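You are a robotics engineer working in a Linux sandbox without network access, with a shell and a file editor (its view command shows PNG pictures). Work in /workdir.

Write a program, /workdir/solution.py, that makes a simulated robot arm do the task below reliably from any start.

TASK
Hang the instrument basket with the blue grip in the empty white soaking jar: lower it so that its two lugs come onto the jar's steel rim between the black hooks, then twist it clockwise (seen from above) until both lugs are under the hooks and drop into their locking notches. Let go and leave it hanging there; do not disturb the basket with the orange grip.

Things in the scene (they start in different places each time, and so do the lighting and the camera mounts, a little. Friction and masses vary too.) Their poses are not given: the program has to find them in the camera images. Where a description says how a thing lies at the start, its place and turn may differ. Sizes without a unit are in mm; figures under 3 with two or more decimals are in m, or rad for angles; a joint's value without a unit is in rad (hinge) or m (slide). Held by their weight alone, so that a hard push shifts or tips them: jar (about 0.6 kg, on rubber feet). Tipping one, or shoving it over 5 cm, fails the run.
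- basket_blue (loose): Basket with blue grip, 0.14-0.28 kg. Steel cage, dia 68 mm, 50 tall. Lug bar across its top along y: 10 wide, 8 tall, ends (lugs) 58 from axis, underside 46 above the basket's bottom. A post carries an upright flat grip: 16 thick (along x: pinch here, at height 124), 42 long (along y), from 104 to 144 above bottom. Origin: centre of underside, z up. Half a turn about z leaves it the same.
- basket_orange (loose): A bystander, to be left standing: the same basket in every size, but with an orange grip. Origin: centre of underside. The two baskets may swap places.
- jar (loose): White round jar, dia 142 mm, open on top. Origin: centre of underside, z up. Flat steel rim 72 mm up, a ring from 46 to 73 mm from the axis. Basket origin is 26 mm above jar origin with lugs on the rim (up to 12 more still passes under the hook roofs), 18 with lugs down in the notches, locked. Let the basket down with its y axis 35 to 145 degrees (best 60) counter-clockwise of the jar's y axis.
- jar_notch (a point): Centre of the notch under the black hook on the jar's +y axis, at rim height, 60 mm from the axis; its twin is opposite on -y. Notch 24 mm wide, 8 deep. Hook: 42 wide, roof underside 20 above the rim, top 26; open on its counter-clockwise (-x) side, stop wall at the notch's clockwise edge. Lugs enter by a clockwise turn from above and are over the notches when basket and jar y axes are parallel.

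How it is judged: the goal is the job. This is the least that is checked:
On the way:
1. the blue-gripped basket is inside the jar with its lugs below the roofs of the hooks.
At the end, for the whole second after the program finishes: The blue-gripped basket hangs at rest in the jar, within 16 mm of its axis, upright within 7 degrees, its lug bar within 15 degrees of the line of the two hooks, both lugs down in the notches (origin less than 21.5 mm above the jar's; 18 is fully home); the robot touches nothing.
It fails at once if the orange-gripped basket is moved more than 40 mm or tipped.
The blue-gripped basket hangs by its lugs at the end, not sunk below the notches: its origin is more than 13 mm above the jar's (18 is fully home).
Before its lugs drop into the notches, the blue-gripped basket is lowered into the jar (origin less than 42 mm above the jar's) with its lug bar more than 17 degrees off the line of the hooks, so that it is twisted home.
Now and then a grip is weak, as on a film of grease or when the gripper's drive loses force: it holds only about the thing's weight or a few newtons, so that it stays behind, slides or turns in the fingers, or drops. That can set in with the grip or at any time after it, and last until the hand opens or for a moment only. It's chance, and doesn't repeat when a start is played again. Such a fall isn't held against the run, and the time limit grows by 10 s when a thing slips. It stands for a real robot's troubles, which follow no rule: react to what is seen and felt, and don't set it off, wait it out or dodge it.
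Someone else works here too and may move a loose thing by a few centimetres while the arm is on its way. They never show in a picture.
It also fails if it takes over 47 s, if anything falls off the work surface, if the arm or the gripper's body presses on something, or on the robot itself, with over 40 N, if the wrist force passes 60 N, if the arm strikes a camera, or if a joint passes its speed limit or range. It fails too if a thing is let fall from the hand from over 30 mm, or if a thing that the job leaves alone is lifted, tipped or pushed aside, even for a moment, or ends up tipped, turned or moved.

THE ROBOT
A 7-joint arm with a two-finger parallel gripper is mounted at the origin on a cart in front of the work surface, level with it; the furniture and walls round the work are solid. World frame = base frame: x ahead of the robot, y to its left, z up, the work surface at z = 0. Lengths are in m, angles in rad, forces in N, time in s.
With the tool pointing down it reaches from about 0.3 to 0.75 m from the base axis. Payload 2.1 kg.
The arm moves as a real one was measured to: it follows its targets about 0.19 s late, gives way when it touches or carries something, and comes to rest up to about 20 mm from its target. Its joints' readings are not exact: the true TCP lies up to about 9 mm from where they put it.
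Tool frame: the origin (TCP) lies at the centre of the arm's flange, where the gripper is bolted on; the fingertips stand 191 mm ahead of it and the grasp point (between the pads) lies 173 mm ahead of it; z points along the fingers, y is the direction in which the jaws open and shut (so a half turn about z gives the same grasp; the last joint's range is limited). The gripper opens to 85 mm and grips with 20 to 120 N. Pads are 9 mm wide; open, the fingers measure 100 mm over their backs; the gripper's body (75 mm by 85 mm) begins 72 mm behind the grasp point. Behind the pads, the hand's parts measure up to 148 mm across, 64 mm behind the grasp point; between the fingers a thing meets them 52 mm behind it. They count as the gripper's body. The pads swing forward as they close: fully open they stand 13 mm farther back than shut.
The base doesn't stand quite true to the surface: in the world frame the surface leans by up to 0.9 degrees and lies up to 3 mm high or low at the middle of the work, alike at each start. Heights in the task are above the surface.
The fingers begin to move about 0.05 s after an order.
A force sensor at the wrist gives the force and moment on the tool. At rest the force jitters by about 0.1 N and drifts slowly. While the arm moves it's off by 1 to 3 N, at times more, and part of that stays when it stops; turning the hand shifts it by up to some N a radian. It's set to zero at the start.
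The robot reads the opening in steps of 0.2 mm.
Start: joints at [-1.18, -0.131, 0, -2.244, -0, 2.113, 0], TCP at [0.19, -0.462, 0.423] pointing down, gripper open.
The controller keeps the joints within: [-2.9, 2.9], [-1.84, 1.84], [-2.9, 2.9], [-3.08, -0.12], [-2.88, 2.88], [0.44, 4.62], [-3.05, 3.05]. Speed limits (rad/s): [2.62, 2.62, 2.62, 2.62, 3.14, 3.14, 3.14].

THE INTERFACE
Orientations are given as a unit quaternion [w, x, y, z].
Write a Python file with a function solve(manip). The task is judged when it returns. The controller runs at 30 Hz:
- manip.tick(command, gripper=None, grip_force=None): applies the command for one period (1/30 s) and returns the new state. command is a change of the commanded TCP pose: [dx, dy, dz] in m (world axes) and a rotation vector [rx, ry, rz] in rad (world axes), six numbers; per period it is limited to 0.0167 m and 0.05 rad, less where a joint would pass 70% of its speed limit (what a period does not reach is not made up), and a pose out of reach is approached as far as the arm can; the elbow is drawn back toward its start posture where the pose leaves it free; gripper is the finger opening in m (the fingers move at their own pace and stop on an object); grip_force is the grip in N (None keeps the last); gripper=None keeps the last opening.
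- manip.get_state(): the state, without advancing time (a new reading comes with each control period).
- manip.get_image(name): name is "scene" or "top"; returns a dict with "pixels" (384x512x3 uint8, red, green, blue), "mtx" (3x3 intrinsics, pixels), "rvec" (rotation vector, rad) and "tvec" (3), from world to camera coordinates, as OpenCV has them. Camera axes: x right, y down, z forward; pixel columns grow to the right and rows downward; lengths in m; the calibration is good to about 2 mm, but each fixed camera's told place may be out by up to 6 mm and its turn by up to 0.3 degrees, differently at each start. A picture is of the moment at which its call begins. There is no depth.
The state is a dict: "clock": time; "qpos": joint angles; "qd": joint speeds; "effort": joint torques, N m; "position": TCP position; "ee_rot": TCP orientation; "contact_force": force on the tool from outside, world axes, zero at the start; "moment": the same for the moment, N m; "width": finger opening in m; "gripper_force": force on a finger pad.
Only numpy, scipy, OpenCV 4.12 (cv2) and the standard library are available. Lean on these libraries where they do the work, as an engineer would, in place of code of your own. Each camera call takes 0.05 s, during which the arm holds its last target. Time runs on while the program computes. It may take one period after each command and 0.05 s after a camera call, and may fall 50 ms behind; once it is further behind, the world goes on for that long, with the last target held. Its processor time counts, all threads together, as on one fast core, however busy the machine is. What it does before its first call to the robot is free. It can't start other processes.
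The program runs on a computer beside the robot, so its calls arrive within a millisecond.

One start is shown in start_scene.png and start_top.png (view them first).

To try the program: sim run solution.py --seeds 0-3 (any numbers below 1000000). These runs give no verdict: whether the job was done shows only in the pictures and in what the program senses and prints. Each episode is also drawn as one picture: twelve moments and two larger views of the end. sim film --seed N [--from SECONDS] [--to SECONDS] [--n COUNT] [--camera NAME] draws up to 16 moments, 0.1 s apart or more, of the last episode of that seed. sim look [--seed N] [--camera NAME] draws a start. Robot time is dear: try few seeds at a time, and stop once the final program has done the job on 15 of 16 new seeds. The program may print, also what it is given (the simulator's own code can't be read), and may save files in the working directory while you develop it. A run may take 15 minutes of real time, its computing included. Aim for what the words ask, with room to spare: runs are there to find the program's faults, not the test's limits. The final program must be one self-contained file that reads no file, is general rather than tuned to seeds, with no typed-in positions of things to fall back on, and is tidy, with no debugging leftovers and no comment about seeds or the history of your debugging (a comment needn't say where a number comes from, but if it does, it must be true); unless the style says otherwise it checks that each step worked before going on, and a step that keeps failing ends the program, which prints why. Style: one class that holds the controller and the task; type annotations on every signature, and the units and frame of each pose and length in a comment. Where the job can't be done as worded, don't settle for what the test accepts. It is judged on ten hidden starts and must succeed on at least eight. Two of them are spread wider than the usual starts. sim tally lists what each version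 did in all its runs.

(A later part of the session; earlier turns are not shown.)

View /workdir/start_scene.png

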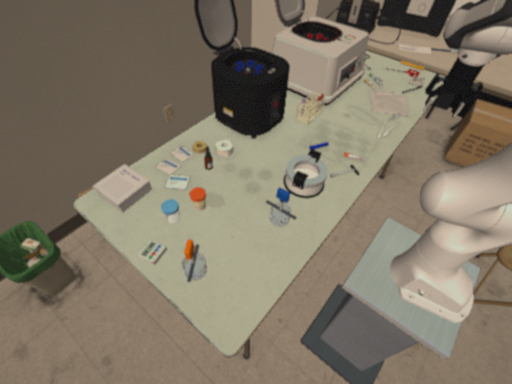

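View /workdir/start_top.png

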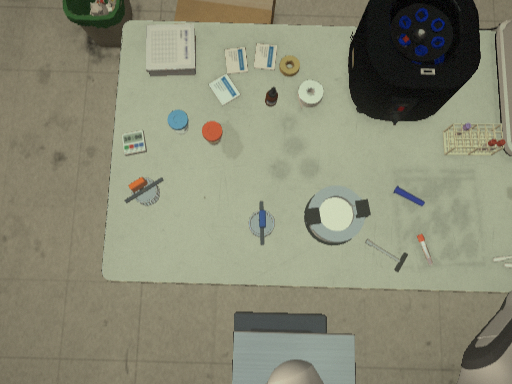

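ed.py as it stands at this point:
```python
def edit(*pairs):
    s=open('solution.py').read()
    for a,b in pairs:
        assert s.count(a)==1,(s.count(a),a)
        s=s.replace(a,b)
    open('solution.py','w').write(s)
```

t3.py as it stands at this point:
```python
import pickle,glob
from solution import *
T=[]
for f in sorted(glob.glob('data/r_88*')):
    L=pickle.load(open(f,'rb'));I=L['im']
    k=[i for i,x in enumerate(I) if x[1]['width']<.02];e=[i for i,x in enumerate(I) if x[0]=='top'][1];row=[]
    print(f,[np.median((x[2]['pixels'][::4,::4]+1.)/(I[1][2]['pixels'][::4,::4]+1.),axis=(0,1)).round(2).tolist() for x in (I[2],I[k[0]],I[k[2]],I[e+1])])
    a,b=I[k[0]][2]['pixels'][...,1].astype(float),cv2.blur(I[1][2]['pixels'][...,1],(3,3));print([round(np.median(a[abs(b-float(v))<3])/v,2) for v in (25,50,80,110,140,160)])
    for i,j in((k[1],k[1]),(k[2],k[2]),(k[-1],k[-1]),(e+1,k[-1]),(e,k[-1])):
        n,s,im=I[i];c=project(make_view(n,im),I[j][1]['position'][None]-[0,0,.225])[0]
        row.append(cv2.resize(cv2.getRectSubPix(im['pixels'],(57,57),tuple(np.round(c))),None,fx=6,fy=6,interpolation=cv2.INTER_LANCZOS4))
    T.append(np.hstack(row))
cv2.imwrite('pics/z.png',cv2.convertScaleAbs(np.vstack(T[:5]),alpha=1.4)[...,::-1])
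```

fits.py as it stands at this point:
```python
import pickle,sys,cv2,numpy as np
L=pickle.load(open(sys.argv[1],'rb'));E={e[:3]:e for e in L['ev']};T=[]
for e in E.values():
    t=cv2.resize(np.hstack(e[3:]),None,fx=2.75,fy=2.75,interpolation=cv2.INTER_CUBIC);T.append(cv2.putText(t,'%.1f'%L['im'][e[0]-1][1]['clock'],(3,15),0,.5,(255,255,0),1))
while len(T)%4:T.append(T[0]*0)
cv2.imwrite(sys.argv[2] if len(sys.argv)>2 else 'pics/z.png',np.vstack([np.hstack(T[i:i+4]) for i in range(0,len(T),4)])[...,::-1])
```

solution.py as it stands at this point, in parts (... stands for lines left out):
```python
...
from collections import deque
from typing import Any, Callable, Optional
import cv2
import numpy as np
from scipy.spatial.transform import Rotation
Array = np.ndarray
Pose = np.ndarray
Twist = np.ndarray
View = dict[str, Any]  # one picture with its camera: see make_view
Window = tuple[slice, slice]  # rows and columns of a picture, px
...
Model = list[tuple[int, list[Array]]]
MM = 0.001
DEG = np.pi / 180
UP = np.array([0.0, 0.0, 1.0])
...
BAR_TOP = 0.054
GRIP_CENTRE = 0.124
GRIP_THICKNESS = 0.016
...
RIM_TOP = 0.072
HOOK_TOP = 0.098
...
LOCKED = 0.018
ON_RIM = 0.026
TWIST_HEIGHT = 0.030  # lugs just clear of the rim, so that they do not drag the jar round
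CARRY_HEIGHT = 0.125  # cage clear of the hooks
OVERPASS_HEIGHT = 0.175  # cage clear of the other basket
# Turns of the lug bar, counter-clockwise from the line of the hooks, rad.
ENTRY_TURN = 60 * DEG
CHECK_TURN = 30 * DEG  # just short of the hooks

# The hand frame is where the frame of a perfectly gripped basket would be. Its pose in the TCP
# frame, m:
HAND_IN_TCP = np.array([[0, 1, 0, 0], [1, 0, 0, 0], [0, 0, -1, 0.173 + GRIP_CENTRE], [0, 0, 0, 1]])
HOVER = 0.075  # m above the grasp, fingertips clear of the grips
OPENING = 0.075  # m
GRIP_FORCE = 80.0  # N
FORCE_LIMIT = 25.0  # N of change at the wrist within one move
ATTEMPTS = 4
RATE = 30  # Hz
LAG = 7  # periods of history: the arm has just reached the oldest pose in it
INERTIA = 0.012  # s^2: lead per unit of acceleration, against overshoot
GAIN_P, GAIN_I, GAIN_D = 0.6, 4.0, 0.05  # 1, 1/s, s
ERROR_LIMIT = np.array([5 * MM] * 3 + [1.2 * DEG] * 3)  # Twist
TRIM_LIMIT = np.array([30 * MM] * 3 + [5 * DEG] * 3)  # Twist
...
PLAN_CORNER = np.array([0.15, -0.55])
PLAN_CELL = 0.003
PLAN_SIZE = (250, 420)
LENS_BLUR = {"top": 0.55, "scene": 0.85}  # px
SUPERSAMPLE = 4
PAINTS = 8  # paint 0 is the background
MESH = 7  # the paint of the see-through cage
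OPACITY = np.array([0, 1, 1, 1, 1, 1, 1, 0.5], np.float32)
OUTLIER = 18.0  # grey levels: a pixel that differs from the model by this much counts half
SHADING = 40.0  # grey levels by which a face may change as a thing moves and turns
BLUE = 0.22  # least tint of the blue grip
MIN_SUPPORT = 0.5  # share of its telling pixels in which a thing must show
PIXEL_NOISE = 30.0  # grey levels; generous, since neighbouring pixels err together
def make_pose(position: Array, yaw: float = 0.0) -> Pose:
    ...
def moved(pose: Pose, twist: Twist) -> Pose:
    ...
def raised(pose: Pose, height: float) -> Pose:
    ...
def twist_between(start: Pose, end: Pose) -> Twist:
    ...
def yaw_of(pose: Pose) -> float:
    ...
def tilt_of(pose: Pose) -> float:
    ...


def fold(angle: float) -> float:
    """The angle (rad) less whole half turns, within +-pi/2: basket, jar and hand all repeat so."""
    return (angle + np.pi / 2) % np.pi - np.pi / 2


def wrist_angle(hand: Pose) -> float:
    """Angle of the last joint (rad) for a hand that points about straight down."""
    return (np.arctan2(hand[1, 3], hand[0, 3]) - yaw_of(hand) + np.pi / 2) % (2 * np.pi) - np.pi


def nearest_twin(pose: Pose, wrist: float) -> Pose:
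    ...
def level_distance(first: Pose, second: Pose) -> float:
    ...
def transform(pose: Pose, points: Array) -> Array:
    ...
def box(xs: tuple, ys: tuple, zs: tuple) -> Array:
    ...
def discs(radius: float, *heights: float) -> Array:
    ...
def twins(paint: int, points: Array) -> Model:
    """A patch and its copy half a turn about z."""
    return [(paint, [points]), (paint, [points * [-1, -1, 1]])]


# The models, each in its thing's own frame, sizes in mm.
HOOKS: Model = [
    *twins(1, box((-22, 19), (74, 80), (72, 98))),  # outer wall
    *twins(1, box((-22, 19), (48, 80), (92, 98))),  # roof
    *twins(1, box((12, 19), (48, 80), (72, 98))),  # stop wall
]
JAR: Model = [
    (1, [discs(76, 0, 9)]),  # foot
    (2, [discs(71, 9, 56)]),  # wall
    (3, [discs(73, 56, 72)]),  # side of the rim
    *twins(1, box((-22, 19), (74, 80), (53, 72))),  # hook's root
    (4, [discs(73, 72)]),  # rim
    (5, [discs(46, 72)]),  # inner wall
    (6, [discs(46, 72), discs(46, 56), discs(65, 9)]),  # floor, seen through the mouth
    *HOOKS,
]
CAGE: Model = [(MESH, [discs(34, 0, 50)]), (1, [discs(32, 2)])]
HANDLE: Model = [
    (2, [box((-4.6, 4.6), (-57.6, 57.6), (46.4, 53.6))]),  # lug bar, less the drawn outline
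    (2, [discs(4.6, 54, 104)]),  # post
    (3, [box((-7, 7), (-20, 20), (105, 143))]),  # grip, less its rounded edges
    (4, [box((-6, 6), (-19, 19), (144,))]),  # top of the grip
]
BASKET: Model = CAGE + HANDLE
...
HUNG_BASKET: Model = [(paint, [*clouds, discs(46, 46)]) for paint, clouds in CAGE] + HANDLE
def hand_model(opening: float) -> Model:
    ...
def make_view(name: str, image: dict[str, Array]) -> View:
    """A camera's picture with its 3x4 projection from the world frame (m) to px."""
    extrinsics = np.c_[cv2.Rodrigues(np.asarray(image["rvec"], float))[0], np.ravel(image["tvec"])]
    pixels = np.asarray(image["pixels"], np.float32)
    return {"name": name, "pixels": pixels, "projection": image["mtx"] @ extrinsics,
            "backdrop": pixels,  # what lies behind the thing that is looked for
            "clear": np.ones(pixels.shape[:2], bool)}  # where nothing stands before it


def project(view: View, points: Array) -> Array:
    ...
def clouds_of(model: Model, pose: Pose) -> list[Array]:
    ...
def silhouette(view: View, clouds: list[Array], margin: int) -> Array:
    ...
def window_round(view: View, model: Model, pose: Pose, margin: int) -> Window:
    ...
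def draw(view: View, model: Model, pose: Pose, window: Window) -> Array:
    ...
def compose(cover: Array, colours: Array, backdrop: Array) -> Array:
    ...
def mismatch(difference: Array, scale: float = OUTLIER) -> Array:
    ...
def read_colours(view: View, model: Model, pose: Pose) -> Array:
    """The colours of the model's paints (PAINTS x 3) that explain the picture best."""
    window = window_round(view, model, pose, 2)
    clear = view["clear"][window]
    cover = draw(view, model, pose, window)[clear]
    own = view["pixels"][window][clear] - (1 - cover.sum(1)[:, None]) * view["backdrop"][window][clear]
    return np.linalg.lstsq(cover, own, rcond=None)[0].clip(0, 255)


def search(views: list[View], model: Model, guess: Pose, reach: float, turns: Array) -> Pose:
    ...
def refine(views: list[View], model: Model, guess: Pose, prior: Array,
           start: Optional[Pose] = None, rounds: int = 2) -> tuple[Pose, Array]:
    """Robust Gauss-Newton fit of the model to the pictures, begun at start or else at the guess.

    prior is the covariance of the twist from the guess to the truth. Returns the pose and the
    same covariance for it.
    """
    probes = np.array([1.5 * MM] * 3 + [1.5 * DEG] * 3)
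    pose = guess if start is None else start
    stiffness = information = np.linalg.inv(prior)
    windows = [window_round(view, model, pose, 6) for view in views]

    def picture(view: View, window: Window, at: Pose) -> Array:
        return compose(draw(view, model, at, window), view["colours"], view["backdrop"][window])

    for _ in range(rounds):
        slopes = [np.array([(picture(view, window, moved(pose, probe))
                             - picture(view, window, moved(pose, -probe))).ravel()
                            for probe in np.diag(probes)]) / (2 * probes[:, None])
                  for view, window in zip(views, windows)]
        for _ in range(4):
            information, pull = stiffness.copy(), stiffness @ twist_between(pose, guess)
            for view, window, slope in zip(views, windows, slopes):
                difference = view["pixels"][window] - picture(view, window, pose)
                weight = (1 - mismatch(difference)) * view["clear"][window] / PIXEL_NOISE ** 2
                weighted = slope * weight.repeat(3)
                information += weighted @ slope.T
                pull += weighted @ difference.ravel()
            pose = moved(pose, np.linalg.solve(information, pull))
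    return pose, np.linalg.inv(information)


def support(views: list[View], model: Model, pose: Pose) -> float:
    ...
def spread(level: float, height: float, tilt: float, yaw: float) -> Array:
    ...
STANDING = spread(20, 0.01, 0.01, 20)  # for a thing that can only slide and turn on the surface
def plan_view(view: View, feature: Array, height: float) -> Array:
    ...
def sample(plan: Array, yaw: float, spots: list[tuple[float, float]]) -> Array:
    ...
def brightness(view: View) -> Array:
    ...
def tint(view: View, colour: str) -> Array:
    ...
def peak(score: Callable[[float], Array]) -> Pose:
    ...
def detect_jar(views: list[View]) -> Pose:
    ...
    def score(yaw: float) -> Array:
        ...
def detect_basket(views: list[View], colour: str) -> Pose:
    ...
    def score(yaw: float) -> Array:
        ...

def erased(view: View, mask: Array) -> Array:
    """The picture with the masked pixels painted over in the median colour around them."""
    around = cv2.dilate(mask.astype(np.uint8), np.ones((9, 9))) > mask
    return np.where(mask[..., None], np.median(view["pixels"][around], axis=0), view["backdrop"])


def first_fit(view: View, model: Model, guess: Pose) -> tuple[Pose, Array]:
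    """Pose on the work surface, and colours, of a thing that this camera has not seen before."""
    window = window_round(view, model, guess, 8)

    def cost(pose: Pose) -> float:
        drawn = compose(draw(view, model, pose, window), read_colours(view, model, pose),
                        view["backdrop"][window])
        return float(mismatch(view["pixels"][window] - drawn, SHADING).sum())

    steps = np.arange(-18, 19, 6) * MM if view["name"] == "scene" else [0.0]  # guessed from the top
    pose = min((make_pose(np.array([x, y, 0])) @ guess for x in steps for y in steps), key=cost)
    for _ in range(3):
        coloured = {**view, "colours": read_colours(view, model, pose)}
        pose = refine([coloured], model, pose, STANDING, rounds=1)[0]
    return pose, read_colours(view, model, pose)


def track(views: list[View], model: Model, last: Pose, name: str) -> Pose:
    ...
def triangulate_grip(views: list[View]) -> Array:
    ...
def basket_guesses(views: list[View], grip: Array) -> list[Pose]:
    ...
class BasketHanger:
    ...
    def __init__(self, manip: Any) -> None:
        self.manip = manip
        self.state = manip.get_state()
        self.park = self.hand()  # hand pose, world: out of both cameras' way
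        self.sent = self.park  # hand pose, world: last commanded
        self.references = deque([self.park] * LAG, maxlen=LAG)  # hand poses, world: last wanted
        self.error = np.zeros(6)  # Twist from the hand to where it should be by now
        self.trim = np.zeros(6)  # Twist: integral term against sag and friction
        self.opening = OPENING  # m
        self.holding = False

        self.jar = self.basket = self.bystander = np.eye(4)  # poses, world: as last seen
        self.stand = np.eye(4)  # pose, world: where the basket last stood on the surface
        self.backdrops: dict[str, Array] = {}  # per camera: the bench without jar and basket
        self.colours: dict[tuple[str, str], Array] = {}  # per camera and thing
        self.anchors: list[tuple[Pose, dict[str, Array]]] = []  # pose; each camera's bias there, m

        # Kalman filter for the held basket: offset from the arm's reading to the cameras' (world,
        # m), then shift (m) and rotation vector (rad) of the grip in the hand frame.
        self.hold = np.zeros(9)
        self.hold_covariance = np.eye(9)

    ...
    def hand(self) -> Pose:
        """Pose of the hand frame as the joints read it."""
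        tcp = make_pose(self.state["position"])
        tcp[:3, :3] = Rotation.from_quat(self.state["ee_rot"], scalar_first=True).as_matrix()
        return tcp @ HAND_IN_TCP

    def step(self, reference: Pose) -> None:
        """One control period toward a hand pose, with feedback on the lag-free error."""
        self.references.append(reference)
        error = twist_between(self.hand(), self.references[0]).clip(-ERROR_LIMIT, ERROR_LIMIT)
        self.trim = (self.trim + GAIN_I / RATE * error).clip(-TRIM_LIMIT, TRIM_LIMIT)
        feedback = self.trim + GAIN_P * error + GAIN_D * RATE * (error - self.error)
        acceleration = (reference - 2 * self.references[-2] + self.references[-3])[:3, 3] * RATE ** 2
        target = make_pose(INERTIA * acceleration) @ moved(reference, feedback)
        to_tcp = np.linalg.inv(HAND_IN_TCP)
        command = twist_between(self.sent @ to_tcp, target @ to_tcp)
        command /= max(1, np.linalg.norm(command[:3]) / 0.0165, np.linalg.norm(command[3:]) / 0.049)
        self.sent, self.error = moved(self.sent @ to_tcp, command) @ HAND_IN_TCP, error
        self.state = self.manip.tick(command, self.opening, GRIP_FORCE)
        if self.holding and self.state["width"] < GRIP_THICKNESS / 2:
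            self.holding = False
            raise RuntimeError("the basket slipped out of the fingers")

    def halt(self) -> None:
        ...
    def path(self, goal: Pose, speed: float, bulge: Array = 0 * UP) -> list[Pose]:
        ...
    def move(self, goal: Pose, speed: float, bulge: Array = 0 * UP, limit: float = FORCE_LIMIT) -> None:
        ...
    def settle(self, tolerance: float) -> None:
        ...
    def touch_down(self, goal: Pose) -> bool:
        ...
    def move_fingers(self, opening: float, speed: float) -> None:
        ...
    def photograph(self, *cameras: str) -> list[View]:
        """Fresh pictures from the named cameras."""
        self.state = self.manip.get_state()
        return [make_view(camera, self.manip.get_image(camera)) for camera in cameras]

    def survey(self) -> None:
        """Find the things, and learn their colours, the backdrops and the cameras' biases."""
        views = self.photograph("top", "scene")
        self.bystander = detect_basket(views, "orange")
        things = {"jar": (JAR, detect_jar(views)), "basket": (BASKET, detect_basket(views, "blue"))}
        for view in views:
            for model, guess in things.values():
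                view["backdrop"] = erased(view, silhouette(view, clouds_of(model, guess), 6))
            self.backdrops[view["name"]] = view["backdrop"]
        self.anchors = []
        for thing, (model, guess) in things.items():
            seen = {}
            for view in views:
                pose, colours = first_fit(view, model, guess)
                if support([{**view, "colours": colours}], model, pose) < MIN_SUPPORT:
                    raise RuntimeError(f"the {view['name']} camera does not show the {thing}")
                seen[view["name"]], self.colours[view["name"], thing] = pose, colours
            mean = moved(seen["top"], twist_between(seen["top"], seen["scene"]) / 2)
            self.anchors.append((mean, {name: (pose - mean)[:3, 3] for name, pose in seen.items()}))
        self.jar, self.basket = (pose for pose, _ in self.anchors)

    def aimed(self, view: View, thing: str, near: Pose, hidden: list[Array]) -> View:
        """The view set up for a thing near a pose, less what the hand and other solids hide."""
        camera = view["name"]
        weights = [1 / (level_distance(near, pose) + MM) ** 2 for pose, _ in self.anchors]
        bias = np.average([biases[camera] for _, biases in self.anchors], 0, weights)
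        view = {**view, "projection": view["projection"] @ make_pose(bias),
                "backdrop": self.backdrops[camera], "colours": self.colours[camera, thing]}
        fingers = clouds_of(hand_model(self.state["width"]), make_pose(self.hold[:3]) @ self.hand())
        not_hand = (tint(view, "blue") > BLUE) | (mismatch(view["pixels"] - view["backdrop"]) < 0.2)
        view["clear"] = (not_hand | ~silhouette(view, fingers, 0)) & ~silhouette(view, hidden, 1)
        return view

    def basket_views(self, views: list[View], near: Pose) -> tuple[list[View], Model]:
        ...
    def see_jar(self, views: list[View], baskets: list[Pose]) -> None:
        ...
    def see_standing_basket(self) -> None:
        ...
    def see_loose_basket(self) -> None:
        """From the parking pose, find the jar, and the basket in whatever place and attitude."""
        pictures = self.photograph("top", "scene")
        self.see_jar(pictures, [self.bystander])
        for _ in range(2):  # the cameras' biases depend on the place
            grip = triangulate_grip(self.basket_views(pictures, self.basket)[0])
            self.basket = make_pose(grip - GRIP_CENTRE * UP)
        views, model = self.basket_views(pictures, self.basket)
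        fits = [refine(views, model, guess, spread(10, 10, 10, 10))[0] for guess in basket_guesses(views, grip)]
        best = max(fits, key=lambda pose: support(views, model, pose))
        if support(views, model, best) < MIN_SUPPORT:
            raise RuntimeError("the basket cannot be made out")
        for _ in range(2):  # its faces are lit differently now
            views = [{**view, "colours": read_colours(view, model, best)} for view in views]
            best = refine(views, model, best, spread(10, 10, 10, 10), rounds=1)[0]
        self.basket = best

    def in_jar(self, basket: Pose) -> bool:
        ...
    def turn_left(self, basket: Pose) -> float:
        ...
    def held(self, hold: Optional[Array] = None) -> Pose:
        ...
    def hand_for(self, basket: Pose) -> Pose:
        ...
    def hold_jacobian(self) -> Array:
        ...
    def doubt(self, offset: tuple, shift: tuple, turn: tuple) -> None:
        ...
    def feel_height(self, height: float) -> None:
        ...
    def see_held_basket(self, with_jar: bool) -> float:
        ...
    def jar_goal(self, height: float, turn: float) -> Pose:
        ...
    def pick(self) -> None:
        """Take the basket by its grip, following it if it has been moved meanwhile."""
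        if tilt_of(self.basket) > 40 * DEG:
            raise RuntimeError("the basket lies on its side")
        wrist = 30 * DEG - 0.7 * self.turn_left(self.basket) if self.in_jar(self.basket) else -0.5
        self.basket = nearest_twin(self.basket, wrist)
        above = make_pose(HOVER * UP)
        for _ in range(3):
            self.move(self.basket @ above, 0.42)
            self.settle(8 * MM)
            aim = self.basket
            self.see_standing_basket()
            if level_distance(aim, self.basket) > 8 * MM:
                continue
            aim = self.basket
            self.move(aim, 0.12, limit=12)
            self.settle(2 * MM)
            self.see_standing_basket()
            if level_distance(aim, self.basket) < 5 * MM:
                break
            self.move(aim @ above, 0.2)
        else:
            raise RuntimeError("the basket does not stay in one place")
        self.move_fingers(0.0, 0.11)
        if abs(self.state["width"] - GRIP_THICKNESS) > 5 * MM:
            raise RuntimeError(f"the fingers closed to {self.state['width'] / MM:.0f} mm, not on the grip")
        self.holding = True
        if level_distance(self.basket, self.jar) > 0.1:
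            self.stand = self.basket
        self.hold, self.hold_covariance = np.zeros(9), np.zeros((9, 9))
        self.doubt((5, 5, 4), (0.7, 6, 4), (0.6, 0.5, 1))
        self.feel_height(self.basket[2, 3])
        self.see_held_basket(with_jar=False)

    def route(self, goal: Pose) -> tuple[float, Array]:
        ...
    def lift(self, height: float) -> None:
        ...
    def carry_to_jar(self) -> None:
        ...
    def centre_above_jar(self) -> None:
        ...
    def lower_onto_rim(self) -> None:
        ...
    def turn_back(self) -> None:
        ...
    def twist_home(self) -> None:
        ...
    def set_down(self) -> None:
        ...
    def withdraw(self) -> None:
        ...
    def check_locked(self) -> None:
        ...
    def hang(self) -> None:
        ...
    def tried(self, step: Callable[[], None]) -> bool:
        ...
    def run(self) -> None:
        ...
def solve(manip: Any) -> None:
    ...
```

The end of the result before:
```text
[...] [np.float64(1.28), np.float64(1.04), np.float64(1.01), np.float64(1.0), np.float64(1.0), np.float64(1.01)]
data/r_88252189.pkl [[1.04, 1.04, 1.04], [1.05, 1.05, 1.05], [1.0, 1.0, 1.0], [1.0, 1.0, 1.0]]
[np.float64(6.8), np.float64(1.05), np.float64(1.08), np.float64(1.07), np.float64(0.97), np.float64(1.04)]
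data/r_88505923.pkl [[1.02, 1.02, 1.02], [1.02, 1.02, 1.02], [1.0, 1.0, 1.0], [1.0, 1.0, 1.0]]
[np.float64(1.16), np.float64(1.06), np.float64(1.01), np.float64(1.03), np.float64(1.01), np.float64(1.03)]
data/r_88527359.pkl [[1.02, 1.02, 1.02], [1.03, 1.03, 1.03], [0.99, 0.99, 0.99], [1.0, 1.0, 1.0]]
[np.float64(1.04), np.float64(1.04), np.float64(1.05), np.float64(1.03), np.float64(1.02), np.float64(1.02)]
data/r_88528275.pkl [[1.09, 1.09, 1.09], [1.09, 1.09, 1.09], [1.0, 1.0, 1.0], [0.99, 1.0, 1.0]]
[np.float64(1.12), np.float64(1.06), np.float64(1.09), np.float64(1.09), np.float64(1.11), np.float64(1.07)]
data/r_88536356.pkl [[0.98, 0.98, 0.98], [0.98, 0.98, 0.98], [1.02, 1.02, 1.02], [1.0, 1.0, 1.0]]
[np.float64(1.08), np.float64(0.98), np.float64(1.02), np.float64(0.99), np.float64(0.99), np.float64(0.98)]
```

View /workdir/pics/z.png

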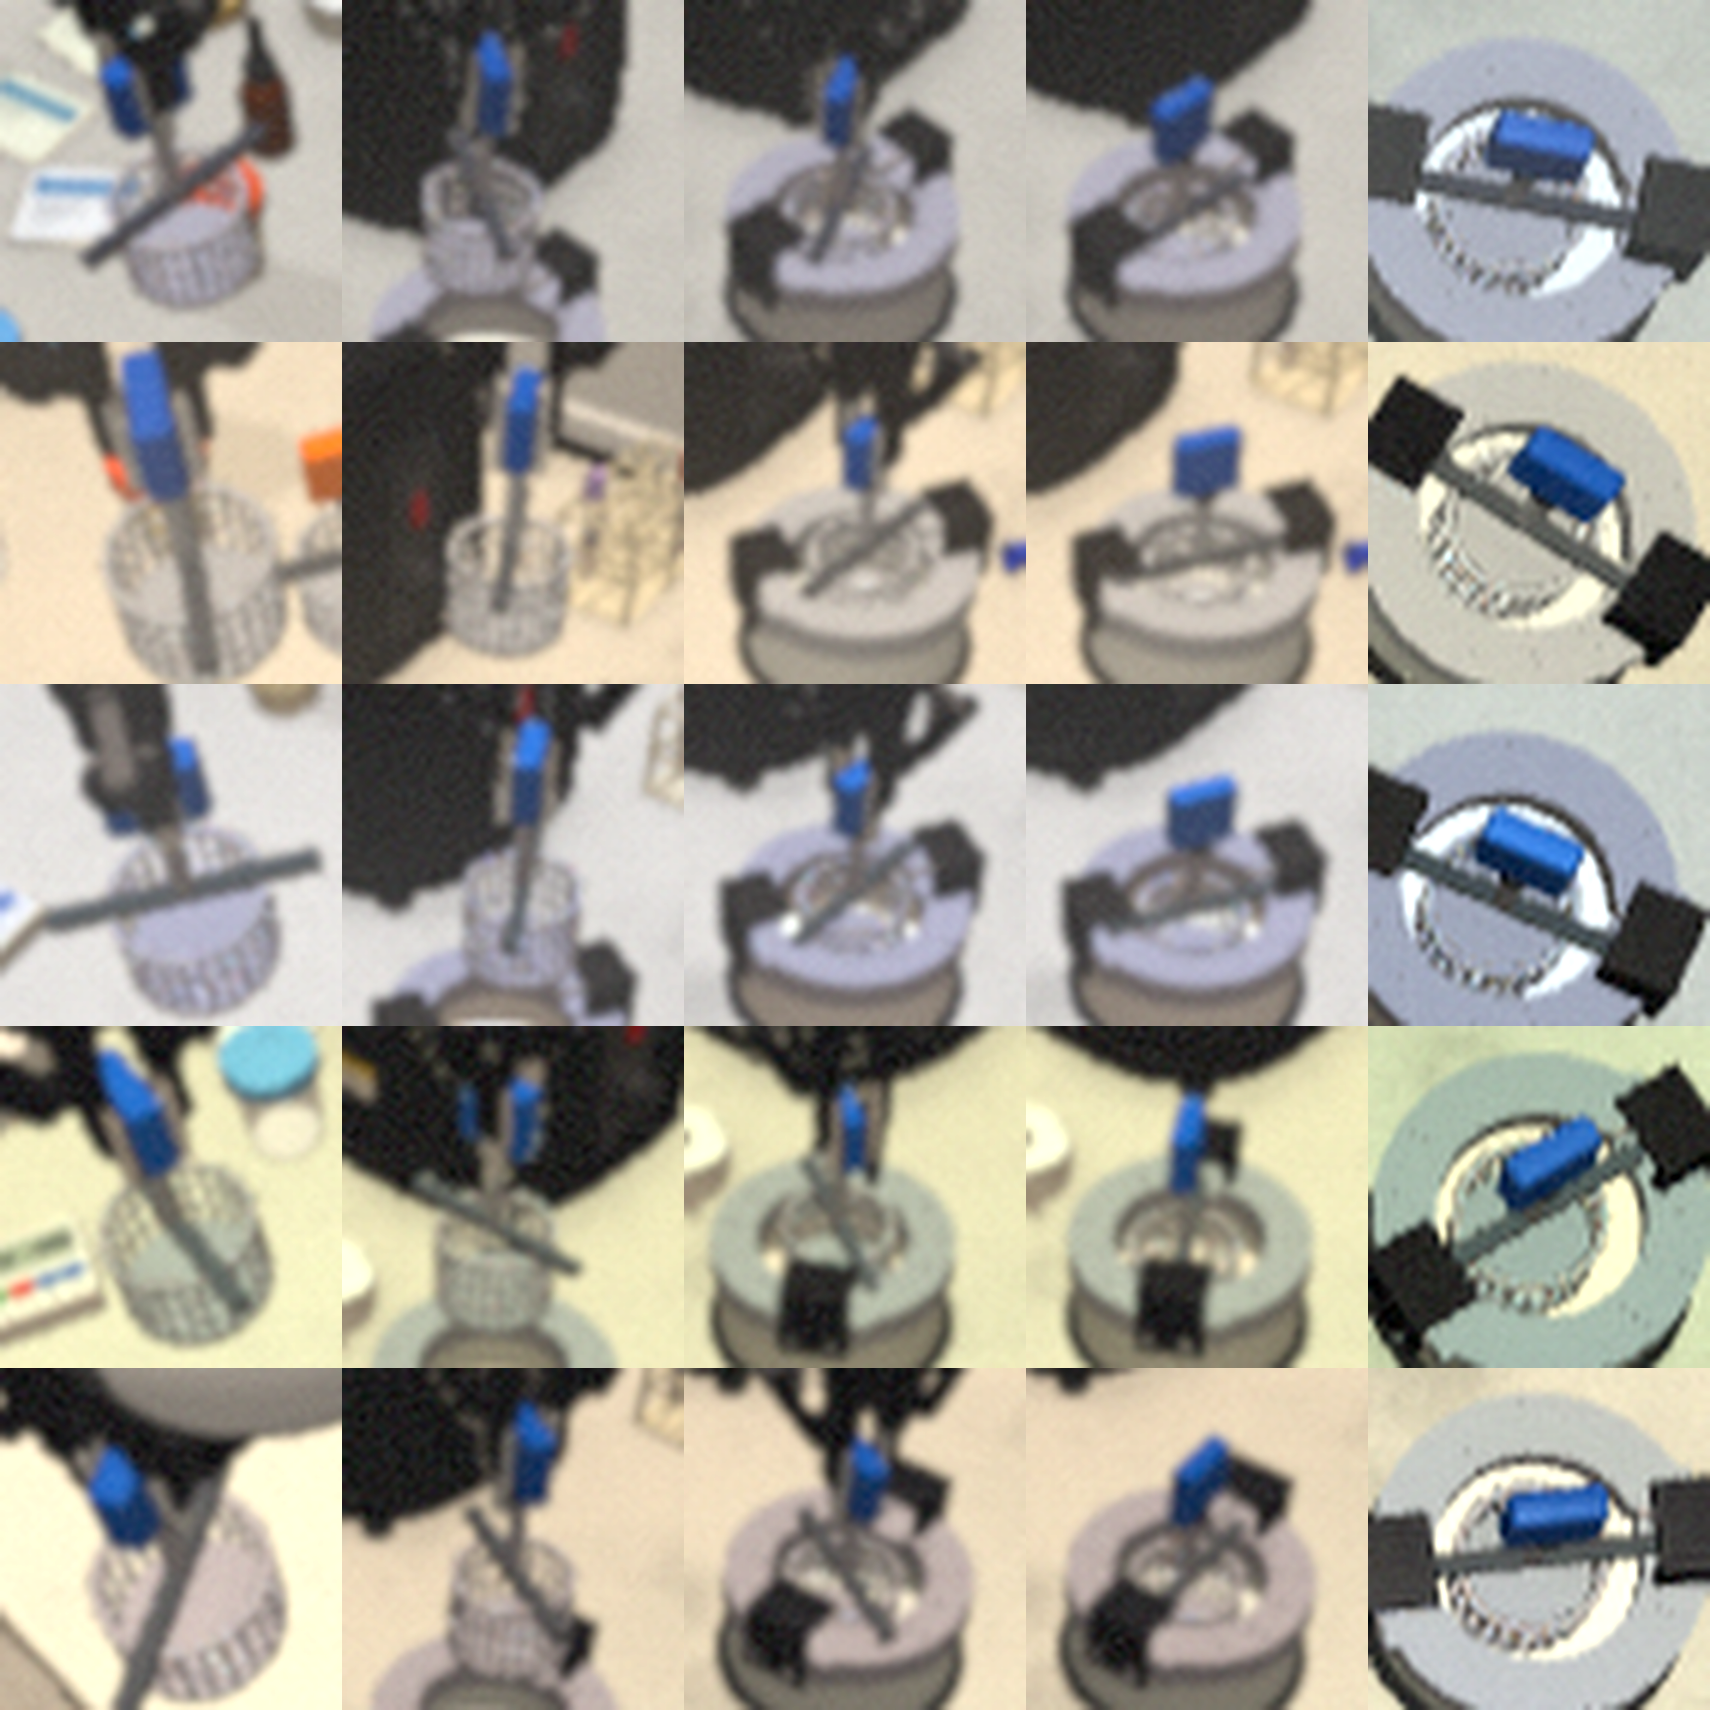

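```bash
cd /workdir; python3 - <<'E'
from ed import edit
edit(('''# The hand frame is where''','''# Pose of the bench frame in the world frame, m. The lean about x was measured by touch.
BENCH = np.eye(4)
BENCH[:3, :3] = Rotation.from_euler("x", 0.7 * DEG).as_matrix()
BENCH[2, 3] = -0.003

# The hand frame is where'''),
('image["mtx"] @ extrinsics,','image["mtx"] @ extrinsics @ BENCH,'),
('return tcp @ HAND_IN_TCP','return np.linalg.inv(BENCH) @ tcp @ HAND_IN_TCP'),
('''        to_tcp = np.linalg.inv(HAND_IN_TCP)
        command = twist_between(self.sent @ to_tcp, target @ to_tcp)
''','''        command = twist_between(self.sent, tcp_for(target))
'''),
('moved(self.sent @ to_tcp, command) @ HAND_IN_TCP, error','moved(self.sent, command), error'),
('self.sent = self.park  # hand pose, world: last commanded','self.sent = tcp_for(self.park)  # TCP pose, world frame: last commanded'),
('''def wrist_angle(''','''def tcp_for(hand: Pose) -> Pose:
    """The TCP's pose in the world frame for a hand pose."""
    return BENCH @ hand @ np.linalg.inv(HAND_IN_TCP)


def wrist_angle('''),
('''        return [make_view(camera, self.manip.get_image(camera)) for camera in cameras]
''','''        views = [make_view(camera, self.manip.get_image(camera)) for camera in cameras]
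        for view in views:
            first = self.backdrops.get(view["name"], view["pixels"])
            view["pixels"] *= np.median((first[::4, ::4].sum(2) + 1) / (view["pixels"][::4, ::4].sum(2) + 1))
        return views
'''),
('"""Fresh pictures from the named cameras."""','"""Fresh pictures from the named cameras, brought to the exposure of the backdrops."""'),
('''        not_hand = (tint(view, "blue") > BLUE) | (mismatch(view["pixels"] - view["backdrop"]) < 0.2)
        view["clear"] = (not_hand | ~silhouette(view, fingers, 0)) & ~silhouette(view, hidden, 1)
''','''        view["clear"] = ~(silhouette(view, fingers, 0) | silhouette(view, hidden, 1))
        if thing == "basket":
            view["clear"] |= tint(view, "blue") > BLUE
'''),
('''    (2, [discs(4.6, 54, 104)]),  # post
''','''    (5, [box((-4.6, 4.6), (-57.6, 57.6), (53.6,))]),  # top of the bar
    (6, [discs(4.6, 54, 104)]),  # post
'''),
('''    """The colours of the model's paints (PAINTS x 3) that explain the picture best."""''','''    """The colours of the model's paints (PAINTS x 3) that explain the picture best.

    A paint that hardly shows stays near its known colour, or else near the thing's mean colour.
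    """'''),
('''    return np.linalg.lstsq(cover, own, rcond=None)[0].clip(0, 255)
''','''    known, pixels = (view["colours"], 8.0) if "colours" in view else (own.sum(0) / (cover.sum() + 1), 0.1)
    colours = np.linalg.solve(cover.T @ cover + pixels * np.eye(PAINTS), cover.T @ own + pixels * known)
    return colours.clip(0, 255).astype(np.float32)
'''),
('''    for _ in range(3):
        coloured = {**view, "colours": read_colours(view, model, pose)}
        pose = refine([coloured], model, pose, STANDING, rounds=1)[0]
''','''    pose = refine([view], model, pose, STANDING, rounds=3)[0]
'''),
('''    for _ in range(rounds):
        slopes''','''    for _ in range(rounds):
        lit = [{**view, "colours": read_colours(view, model, pose)} for view in views]
        slopes'''),
('for view, window in zip(views, windows)]','for view, window in zip(lit, windows)]'),
('zip(views, windows, slopes)','zip(lit, windows, slopes)'),
('''        for _ in range(2):  # its faces are lit differently now
            views = [{**view, "colours": read_colours(view, model, best)} for view in views]
            best = refine(views, model, best, spread(10, 10, 10, 10), rounds=1)[0]
''',''),
)
E
cat > t4.py <<'E'
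import pickle,sys,glob
import solution as S
from solution import *
np.set_printoptions(suppress=True,linewidth=200,precision=1,sign=' ',floatmode='fixed')
class F:
    def __init__(s,I): s.I=I;s.i=0
    def get_state(s): return s.I[s.i][1]
    def get_image(s,n): s.i+=1;return s.I[s.i-1][2]
U=np.r_[[1e3]*3,[57.3]*3];T=[]
for f in sorted(glob.glob('data/r_88*')):
    I=pickle.load(open(f,'rb'))['im'];m=F(I);h=BasketHanger(m);h.survey();e=[i for i,x in enumerate(I) if x[0]=='top'][1]
    m.i=e;h.see_loose_basket();m.i=e;P=h.photograph('top','scene');g=h.basket.copy();g=make_pose(np.r_[g[:2,3],.018],yaw_of(g))
    V,M=h.basket_views(P,g)
    t=refine(V[:1],M,g,STANDING)[0];s=refine(V[1:],M,g,STANDING)[0];s2=refine(V[1:],HANDLE,g,STANDING)[0];s3=refine(V[1:],HANDLE[-2:],g,STANDING)[0];t3=refine(V[:1],HANDLE[-2:],g,STANDING)[0]
    print(f,'anch',(h.anchors[0][1]['scene']-h.anchors[1][1]['scene'])[:2]*2e3,'stereo',(h.basket-h.jar)[:3,3]*1e3,'top',(t-h.jar)[:2,3]*1e3,'scene-top',*[(x-t)[:2,3]*1e3 for x in(s,s2,s3,t3)])
    row=[]
    for v in V:
        c=project(v,t[None,:3,3]+[0,0,.05])[0].astype(int);w=(slice(c[1]-36,c[1]+36),slice(c[0]-36,c[0]+36));d=compose(draw(v,M,t,w),read_colours(v,M,t),v['backdrop'][w]);row+=[v['pixels'][w],d,128+2*(d-v['pixels'][w])]
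    T.append(np.hstack(row))
cv2.imwrite('pics/z.png',cv2.resize(np.vstack(T[:6]).clip(0,255).astype(np.uint8),None,fx=4,fy=4,interpolation=cv2.INTER_CUBIC)[...,::-1])
E
OMP_NUM_THREADS=1 python3 t4.py
```

View /workdir/pics/z.png

```text
data/r_88250333.pkl anch [-0.1  0.0] stereo [-0.1  3.5 20.2] top [ 0.2  3.6] scene-top [ 0.2 -1.8] [-0.6 -0.4] [-0.1 -0.8] [-0.5  0.5]
data/r_88252189.pkl anch [ 0.1  1.0] stereo [ 3.7 -1.5 15.6] top [ 3.3 -0.9] scene-top [-1.7  1.9] [-1.9  2.5] [-1.3  2.0] [-0.2  0.7]
data/r_88505923.pkl anch [ 5.3 -4.8] stereo [-1.3  1.4 16.4] top [-1.3  1.8] scene-top [-0.9  1.5] [-1.1  2.2] [-1.1  2.2] [-0.2 -0.0]
data/r_88527359.pkl anch [ 1.3  1.6] stereo [-0.2  5.7 21.8] top [ 1.2  4.2] scene-top [-0.1 -2.4] [-0.6 -1.6] [-1.8 -0.6] [-1.4 -0.1]
data/r_88528275.pkl anch [ 3.0 -1.2] stereo [  1.6   1.8  15.2] top [ 1.0  2.0] scene-top [-3.3  0.9] [-3.5  1.0] [-3.4  1.4] [-0.3  0.6]
data/r_88536356.pkl anch [ 3.3  4.4] stereo [ 2.9 -3.5 13.1] top [ 1.9 -3.0] scene-top [-2.7  2.0] [-2.8  2.3] [-2.1  2.3] [ 0.0  0.7]
```

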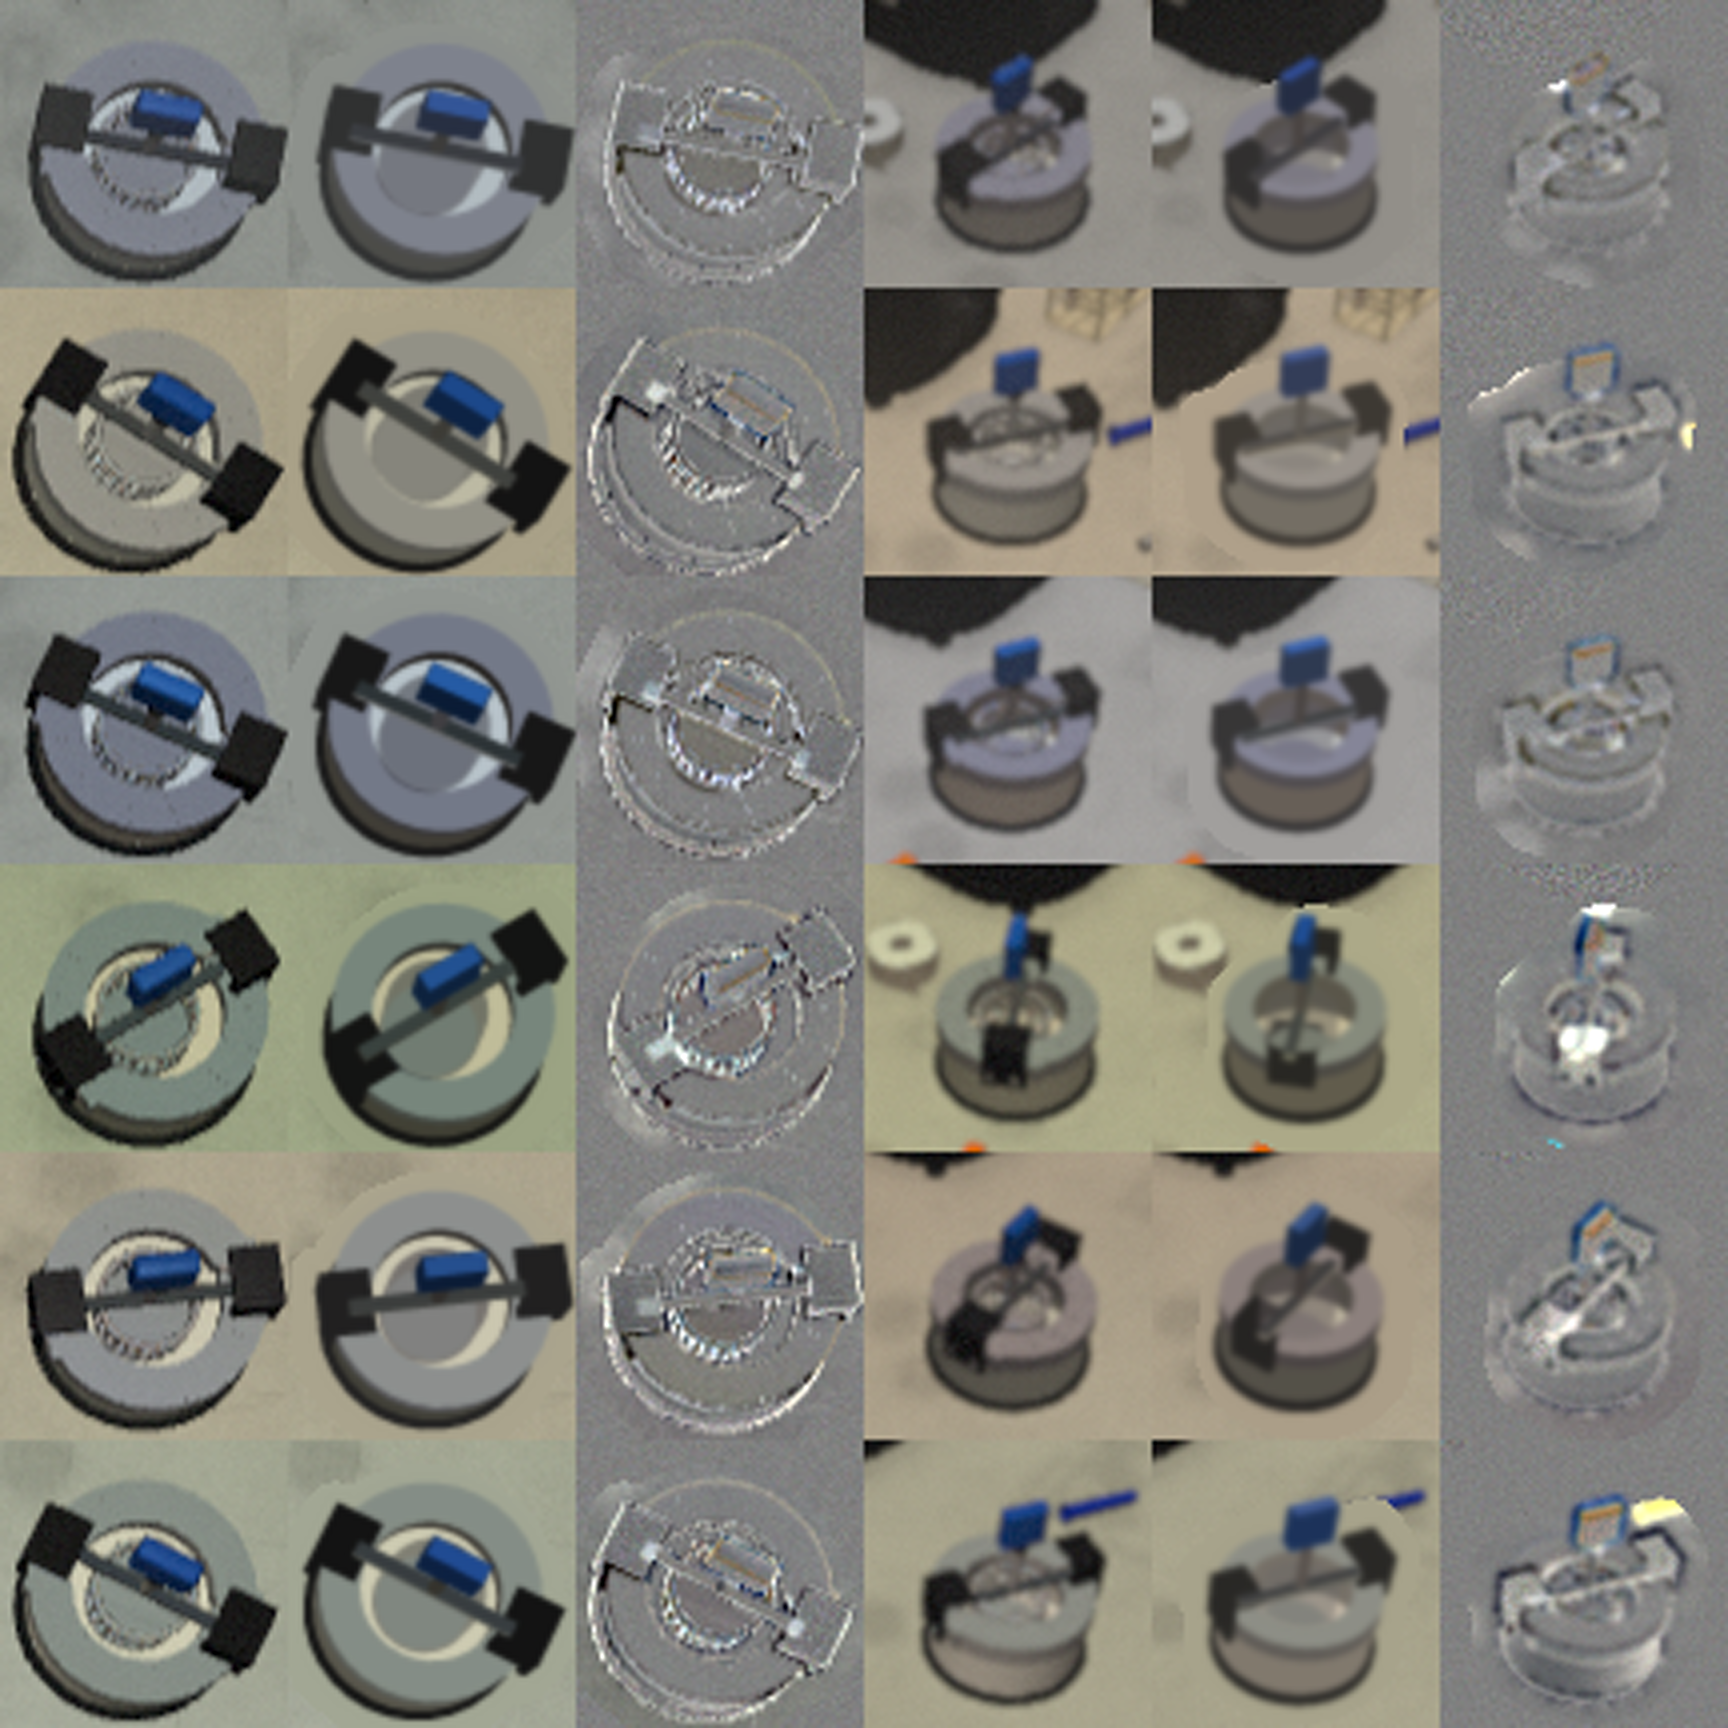

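```bash
cd /workdir; python3 - <<'E'
from ed import edit
s=open('solution.py').read()
a=s.index('        for view in views:\n            for model, guess in things');b=s.index('        self.jar, self.basket = (pose')
edit((s[a:b],'''        seen: dict[str, dict[str, Pose]] = {thing: {} for thing in things}
        for view in views:
            camera = view["name"]
            for model, guess in things.values():
                view["backdrop"] = erased(view, silhouette(view, clouds_of(model, guess), 6))
            covered = np.zeros(view["clear"].shape, np.uint8)
            for thing, (model, guess) in things.items():
                pose = first_fit(view, model, guess)
                colours = read_colours(view, model, pose)
                if support([{**view, "colours": colours}], model, pose) < MIN_SUPPORT:
                    raise RuntimeError(f"the {camera} camera does not show the {thing}")
                seen[thing][camera], self.colours[camera, thing] = pose, colours
                covered |= silhouette(view, clouds_of(model, pose), 3)
            self.backdrops[camera] = cv2.inpaint(cv2.convertScaleAbs(view["pixels"]), covered, 3,
                                                 cv2.INPAINT_TELEA).astype(np.float32)
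        for poses in seen.values():
            mean = moved(poses["top"], twist_between(poses["top"], poses["scene"]) / 2)
            self.anchors.append((mean, {camera: (pose - mean)[:3, 3] for camera, pose in poses.items()}))
'''),
('''    pose = refine([view], model, pose, STANDING, rounds=3)[0]
    return pose, read_colours(view, model, pose)
''','''    return refine([view], model, pose, STANDING, rounds=3)[0]
'''),('''-> tuple[Pose, Array]:
    """Pose on the work surface, and colours, of''','''-> Pose:
    """Pose on the work surface of'''))
E
cat > t5.py <<'E'
import pickle,glob
import solution as S
from solution import *
S.SUPERSAMPLE=4
D=[pickle.load(open(f,'rb')) for f in sorted(glob.glob('data/g_*'))]
def B(g): return [(MESH,[discs(g['cr'],g['c0'],g['c1'])]),(1,[discs(g['fr'],g['fz'])]),(2,[box((-g['bw'],g['bw']),(-g['bl'],g['bl']),(g['b0'],g['b1']))]),(5,[box((-g['bw'],g['bw']),(-g['bl'],g['bl']),(g['b1'],))]),(6,[discs(g['pr'],54,104)]),(3,[box((-g['gx'],g['gx']),(-g['gy'],g['gy']),(g['g0'],g['g1']))]),(4,[box((-g['tx'],g['tx']),(-g['ty'],g['ty']),(g['tz'],))])]
gB=dict(cr=34,c0=0,c1=50,fr=32,fz=2,bw=4.6,bl=57.6,b0=46.4,b1=53.6,pr=4.6,gx=7,gy=20,g0=105,g1=143,tx=6,ty=19,tz=144)
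def J(g): return [(1,[discs(g['fr'],g['f0'],g['f1'])]),(2,[discs(g['wr'],g['f1'],g['rb'])]),(3,[discs(g['rr'],g['rb'],g['rz'])]),*twins(1,box((g['x0'],g['x1']),(74,g['y1']),(g['hz'],72))),(4,[discs(g['rr'],g['rz'])]),(5,[discs(g['ir'],g['rz'])]),(6,[discs(g['ir'],g['rz']),discs(g['ir'],g['rb']),discs(g['lr'],g['lz'])]),*twins(1,box((g['x0'],g['x1']),(74,g['y1']),(72,g['z1']))),*twins(1,box((g['x0'],g['x1']),(g['y0'],g['y1']),(92,g['z1']))),*twins(1,box((12,g['x1']),(g['y0'],g['y1']),(72,g['z1'])))]
gJ=dict(fr=76,f0=0,f1=9,wr=71,rb=56,rr=73,rz=72,x0=-22,x1=19,y0=48,y1=80,hz=53,ir=46,lr=65,lz=9,z1=98)
for F,g0,det in((B,gB,lambda V:detect_basket(V,'blue')),(J,gJ,detect_jar)):
  for cam in(0,1):
    g=dict(g0);O=[];K=list(g)
    for d in D:
        V=[make_view(n,d[n]) for n in('top','scene')];p=det(V);v=V[cam];v['backdrop']=erased(v,silhouette(v,clouds_of(F(g),p),6));O.append([v,first_fit(v,F(g),p)])
    for it in range(6):
        H=np.eye(len(K))*1500.;b=H@np.array([g[k]-g0[k] for k in K]);M=F(g);Ms=[(F({**g,k:g[k]+1}),F({**g,k:g[k]-1})) for k in K]
        for o in O:
            v=o[0];p=o[1]=refine([v],M,o[1],STANDING,rounds=1)[0];w=window_round(v,M,p,5);c=read_colours(v,M,p)
            pic=lambda m,p:compose(draw(v,m,p,w),c,v['backdrop'][w])
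            r=pic(M,p)-v['pixels'][w];sw=np.sqrt(1-mismatch(r))[...,None]
            Jp=np.array([((pic(M,moved(p,t))-pic(M,moved(p,-t)))*sw).ravel() for t in np.diag([.001,.001,0,0,0,.02])[[0,1,5]]]).T
            G=np.array([((pic(a,p)-pic(c_,p))*sw).ravel()/2 for a,c_ in Ms]).T;G-=Jp@np.linalg.lstsq(Jp,G)[0];H+=G.T@G;b+=G.T@(r*sw).ravel()
        for k,x in zip(K,np.linalg.solve(H,b)): g[k]-=x
    print(cam,{k:round(float(x),1) for k,x in g.items()})
E
export OMP_NUM_THREADS=1; python3 t4.py; python3 t5.py
```

```text
data/r_88250333.pkl anch [-0.1  0.0] stereo [  0.0   3.5  20.2] top [ 0.2  3.8] scene-top [ 0.1 -1.8] [-0.7 -1.4] [-0.8 -0.8] [-0.5  0.4]
data/r_88252189.pkl anch [ 0.1  1.0] stereo [ 3.7 -1.6 15.6] top [ 3.2 -1.0] scene-top [-1.7  1.8] [-2.0  2.5] [-1.3  1.9] [-0.2  0.6]
data/r_88505923.pkl anch [ 5.3 -4.8] stereo [-1.2  1.4 16.3] top [-1.3  1.8] scene-top [-0.9  1.5] [-1.1  2.0] [-1.2  2.2] [-0.2  0.1]
data/r_88527359.pkl anch [ 1.3  1.6] stereo [  0.7   5.4  19.2] top [ 1.3  4.2] scene-top [-1.0 -1.1] [-1.1 -0.9] [-2.1 -0.3] [-1.3 -0.2]
data/r_88528275.pkl anch [ 3.0 -1.2] stereo [  1.8   1.8  14.6] top [ 1.1  2.1] scene-top [-3.4  1.0] [-3.4  1.2] [-3.3  1.4] [-0.3  0.6]
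data/r_88536356.pkl anch [ 3.3  4.4] stereo [ 3.1 -3.6 12.7] top [ 1.9 -3.0] scene-top [-2.6  2.5] [-2.7  2.6] [-2.1  2.8] [ 0.1  0.8]
0 {'cr': 33.4, 'c0': -0.6, 'c1': 48.2, 'fr': 29.9, 'fz': 6.3, 'bw': 4.4, 'bl': 57.6, 'b0': 47.3, 'b1': 53.3, 'pr': 5.0, 'gx': 6.9, 'gy': 19.7, 'g0': 105.7, 'g1': 143.0, 'tx': 6.3, 'ty': 19.1, 'tz': 141.8}
1 {'cr': 34.0, 'c0': 0.4, 'c1': 48.0, 'fr': 31.2, 'fz': 3.5, 'bw': 4.5, 'bl': 57.6, 'b0': 47.6, 'b1': 51.7, 'pr': 4.5, 'gx': 6.3, 'gy': 19.0, 'g0': 107.2, 'g1': 143.1, 'tx': 6.3, 'ty': 19.1, 'tz': 142.1}
0 {'fr': 77.5, 'f0': 3.0, 'f1': 8.5, 'wr': 70.6, 'rb': 54.1, 'rr': 74.2, 'rz': 72.0, 'x0': -21.3, 'x1': 18.8, 'y0': 48.5, 'y1': 80.6, 'hz': 52.5, 'ir': 45.9, 'lr': 65.0, 'lz': 9.0, 'z1': 97.7}
1 {'fr': 76.2, 'f0': 1.1, 'f1': 5.2, 'wr': 69.7, 'rb': 53.4, 'rr': 74.6, 'rz': 71.4, 'x0': -21.5, 'x1': 16.9, 'y0': 49.5, 'y1': 79.5, 'hz': 52.0, 'ir': 46.3, 'lr': 65.5, 'lz': 10.0, 'z1': 96.4}
```

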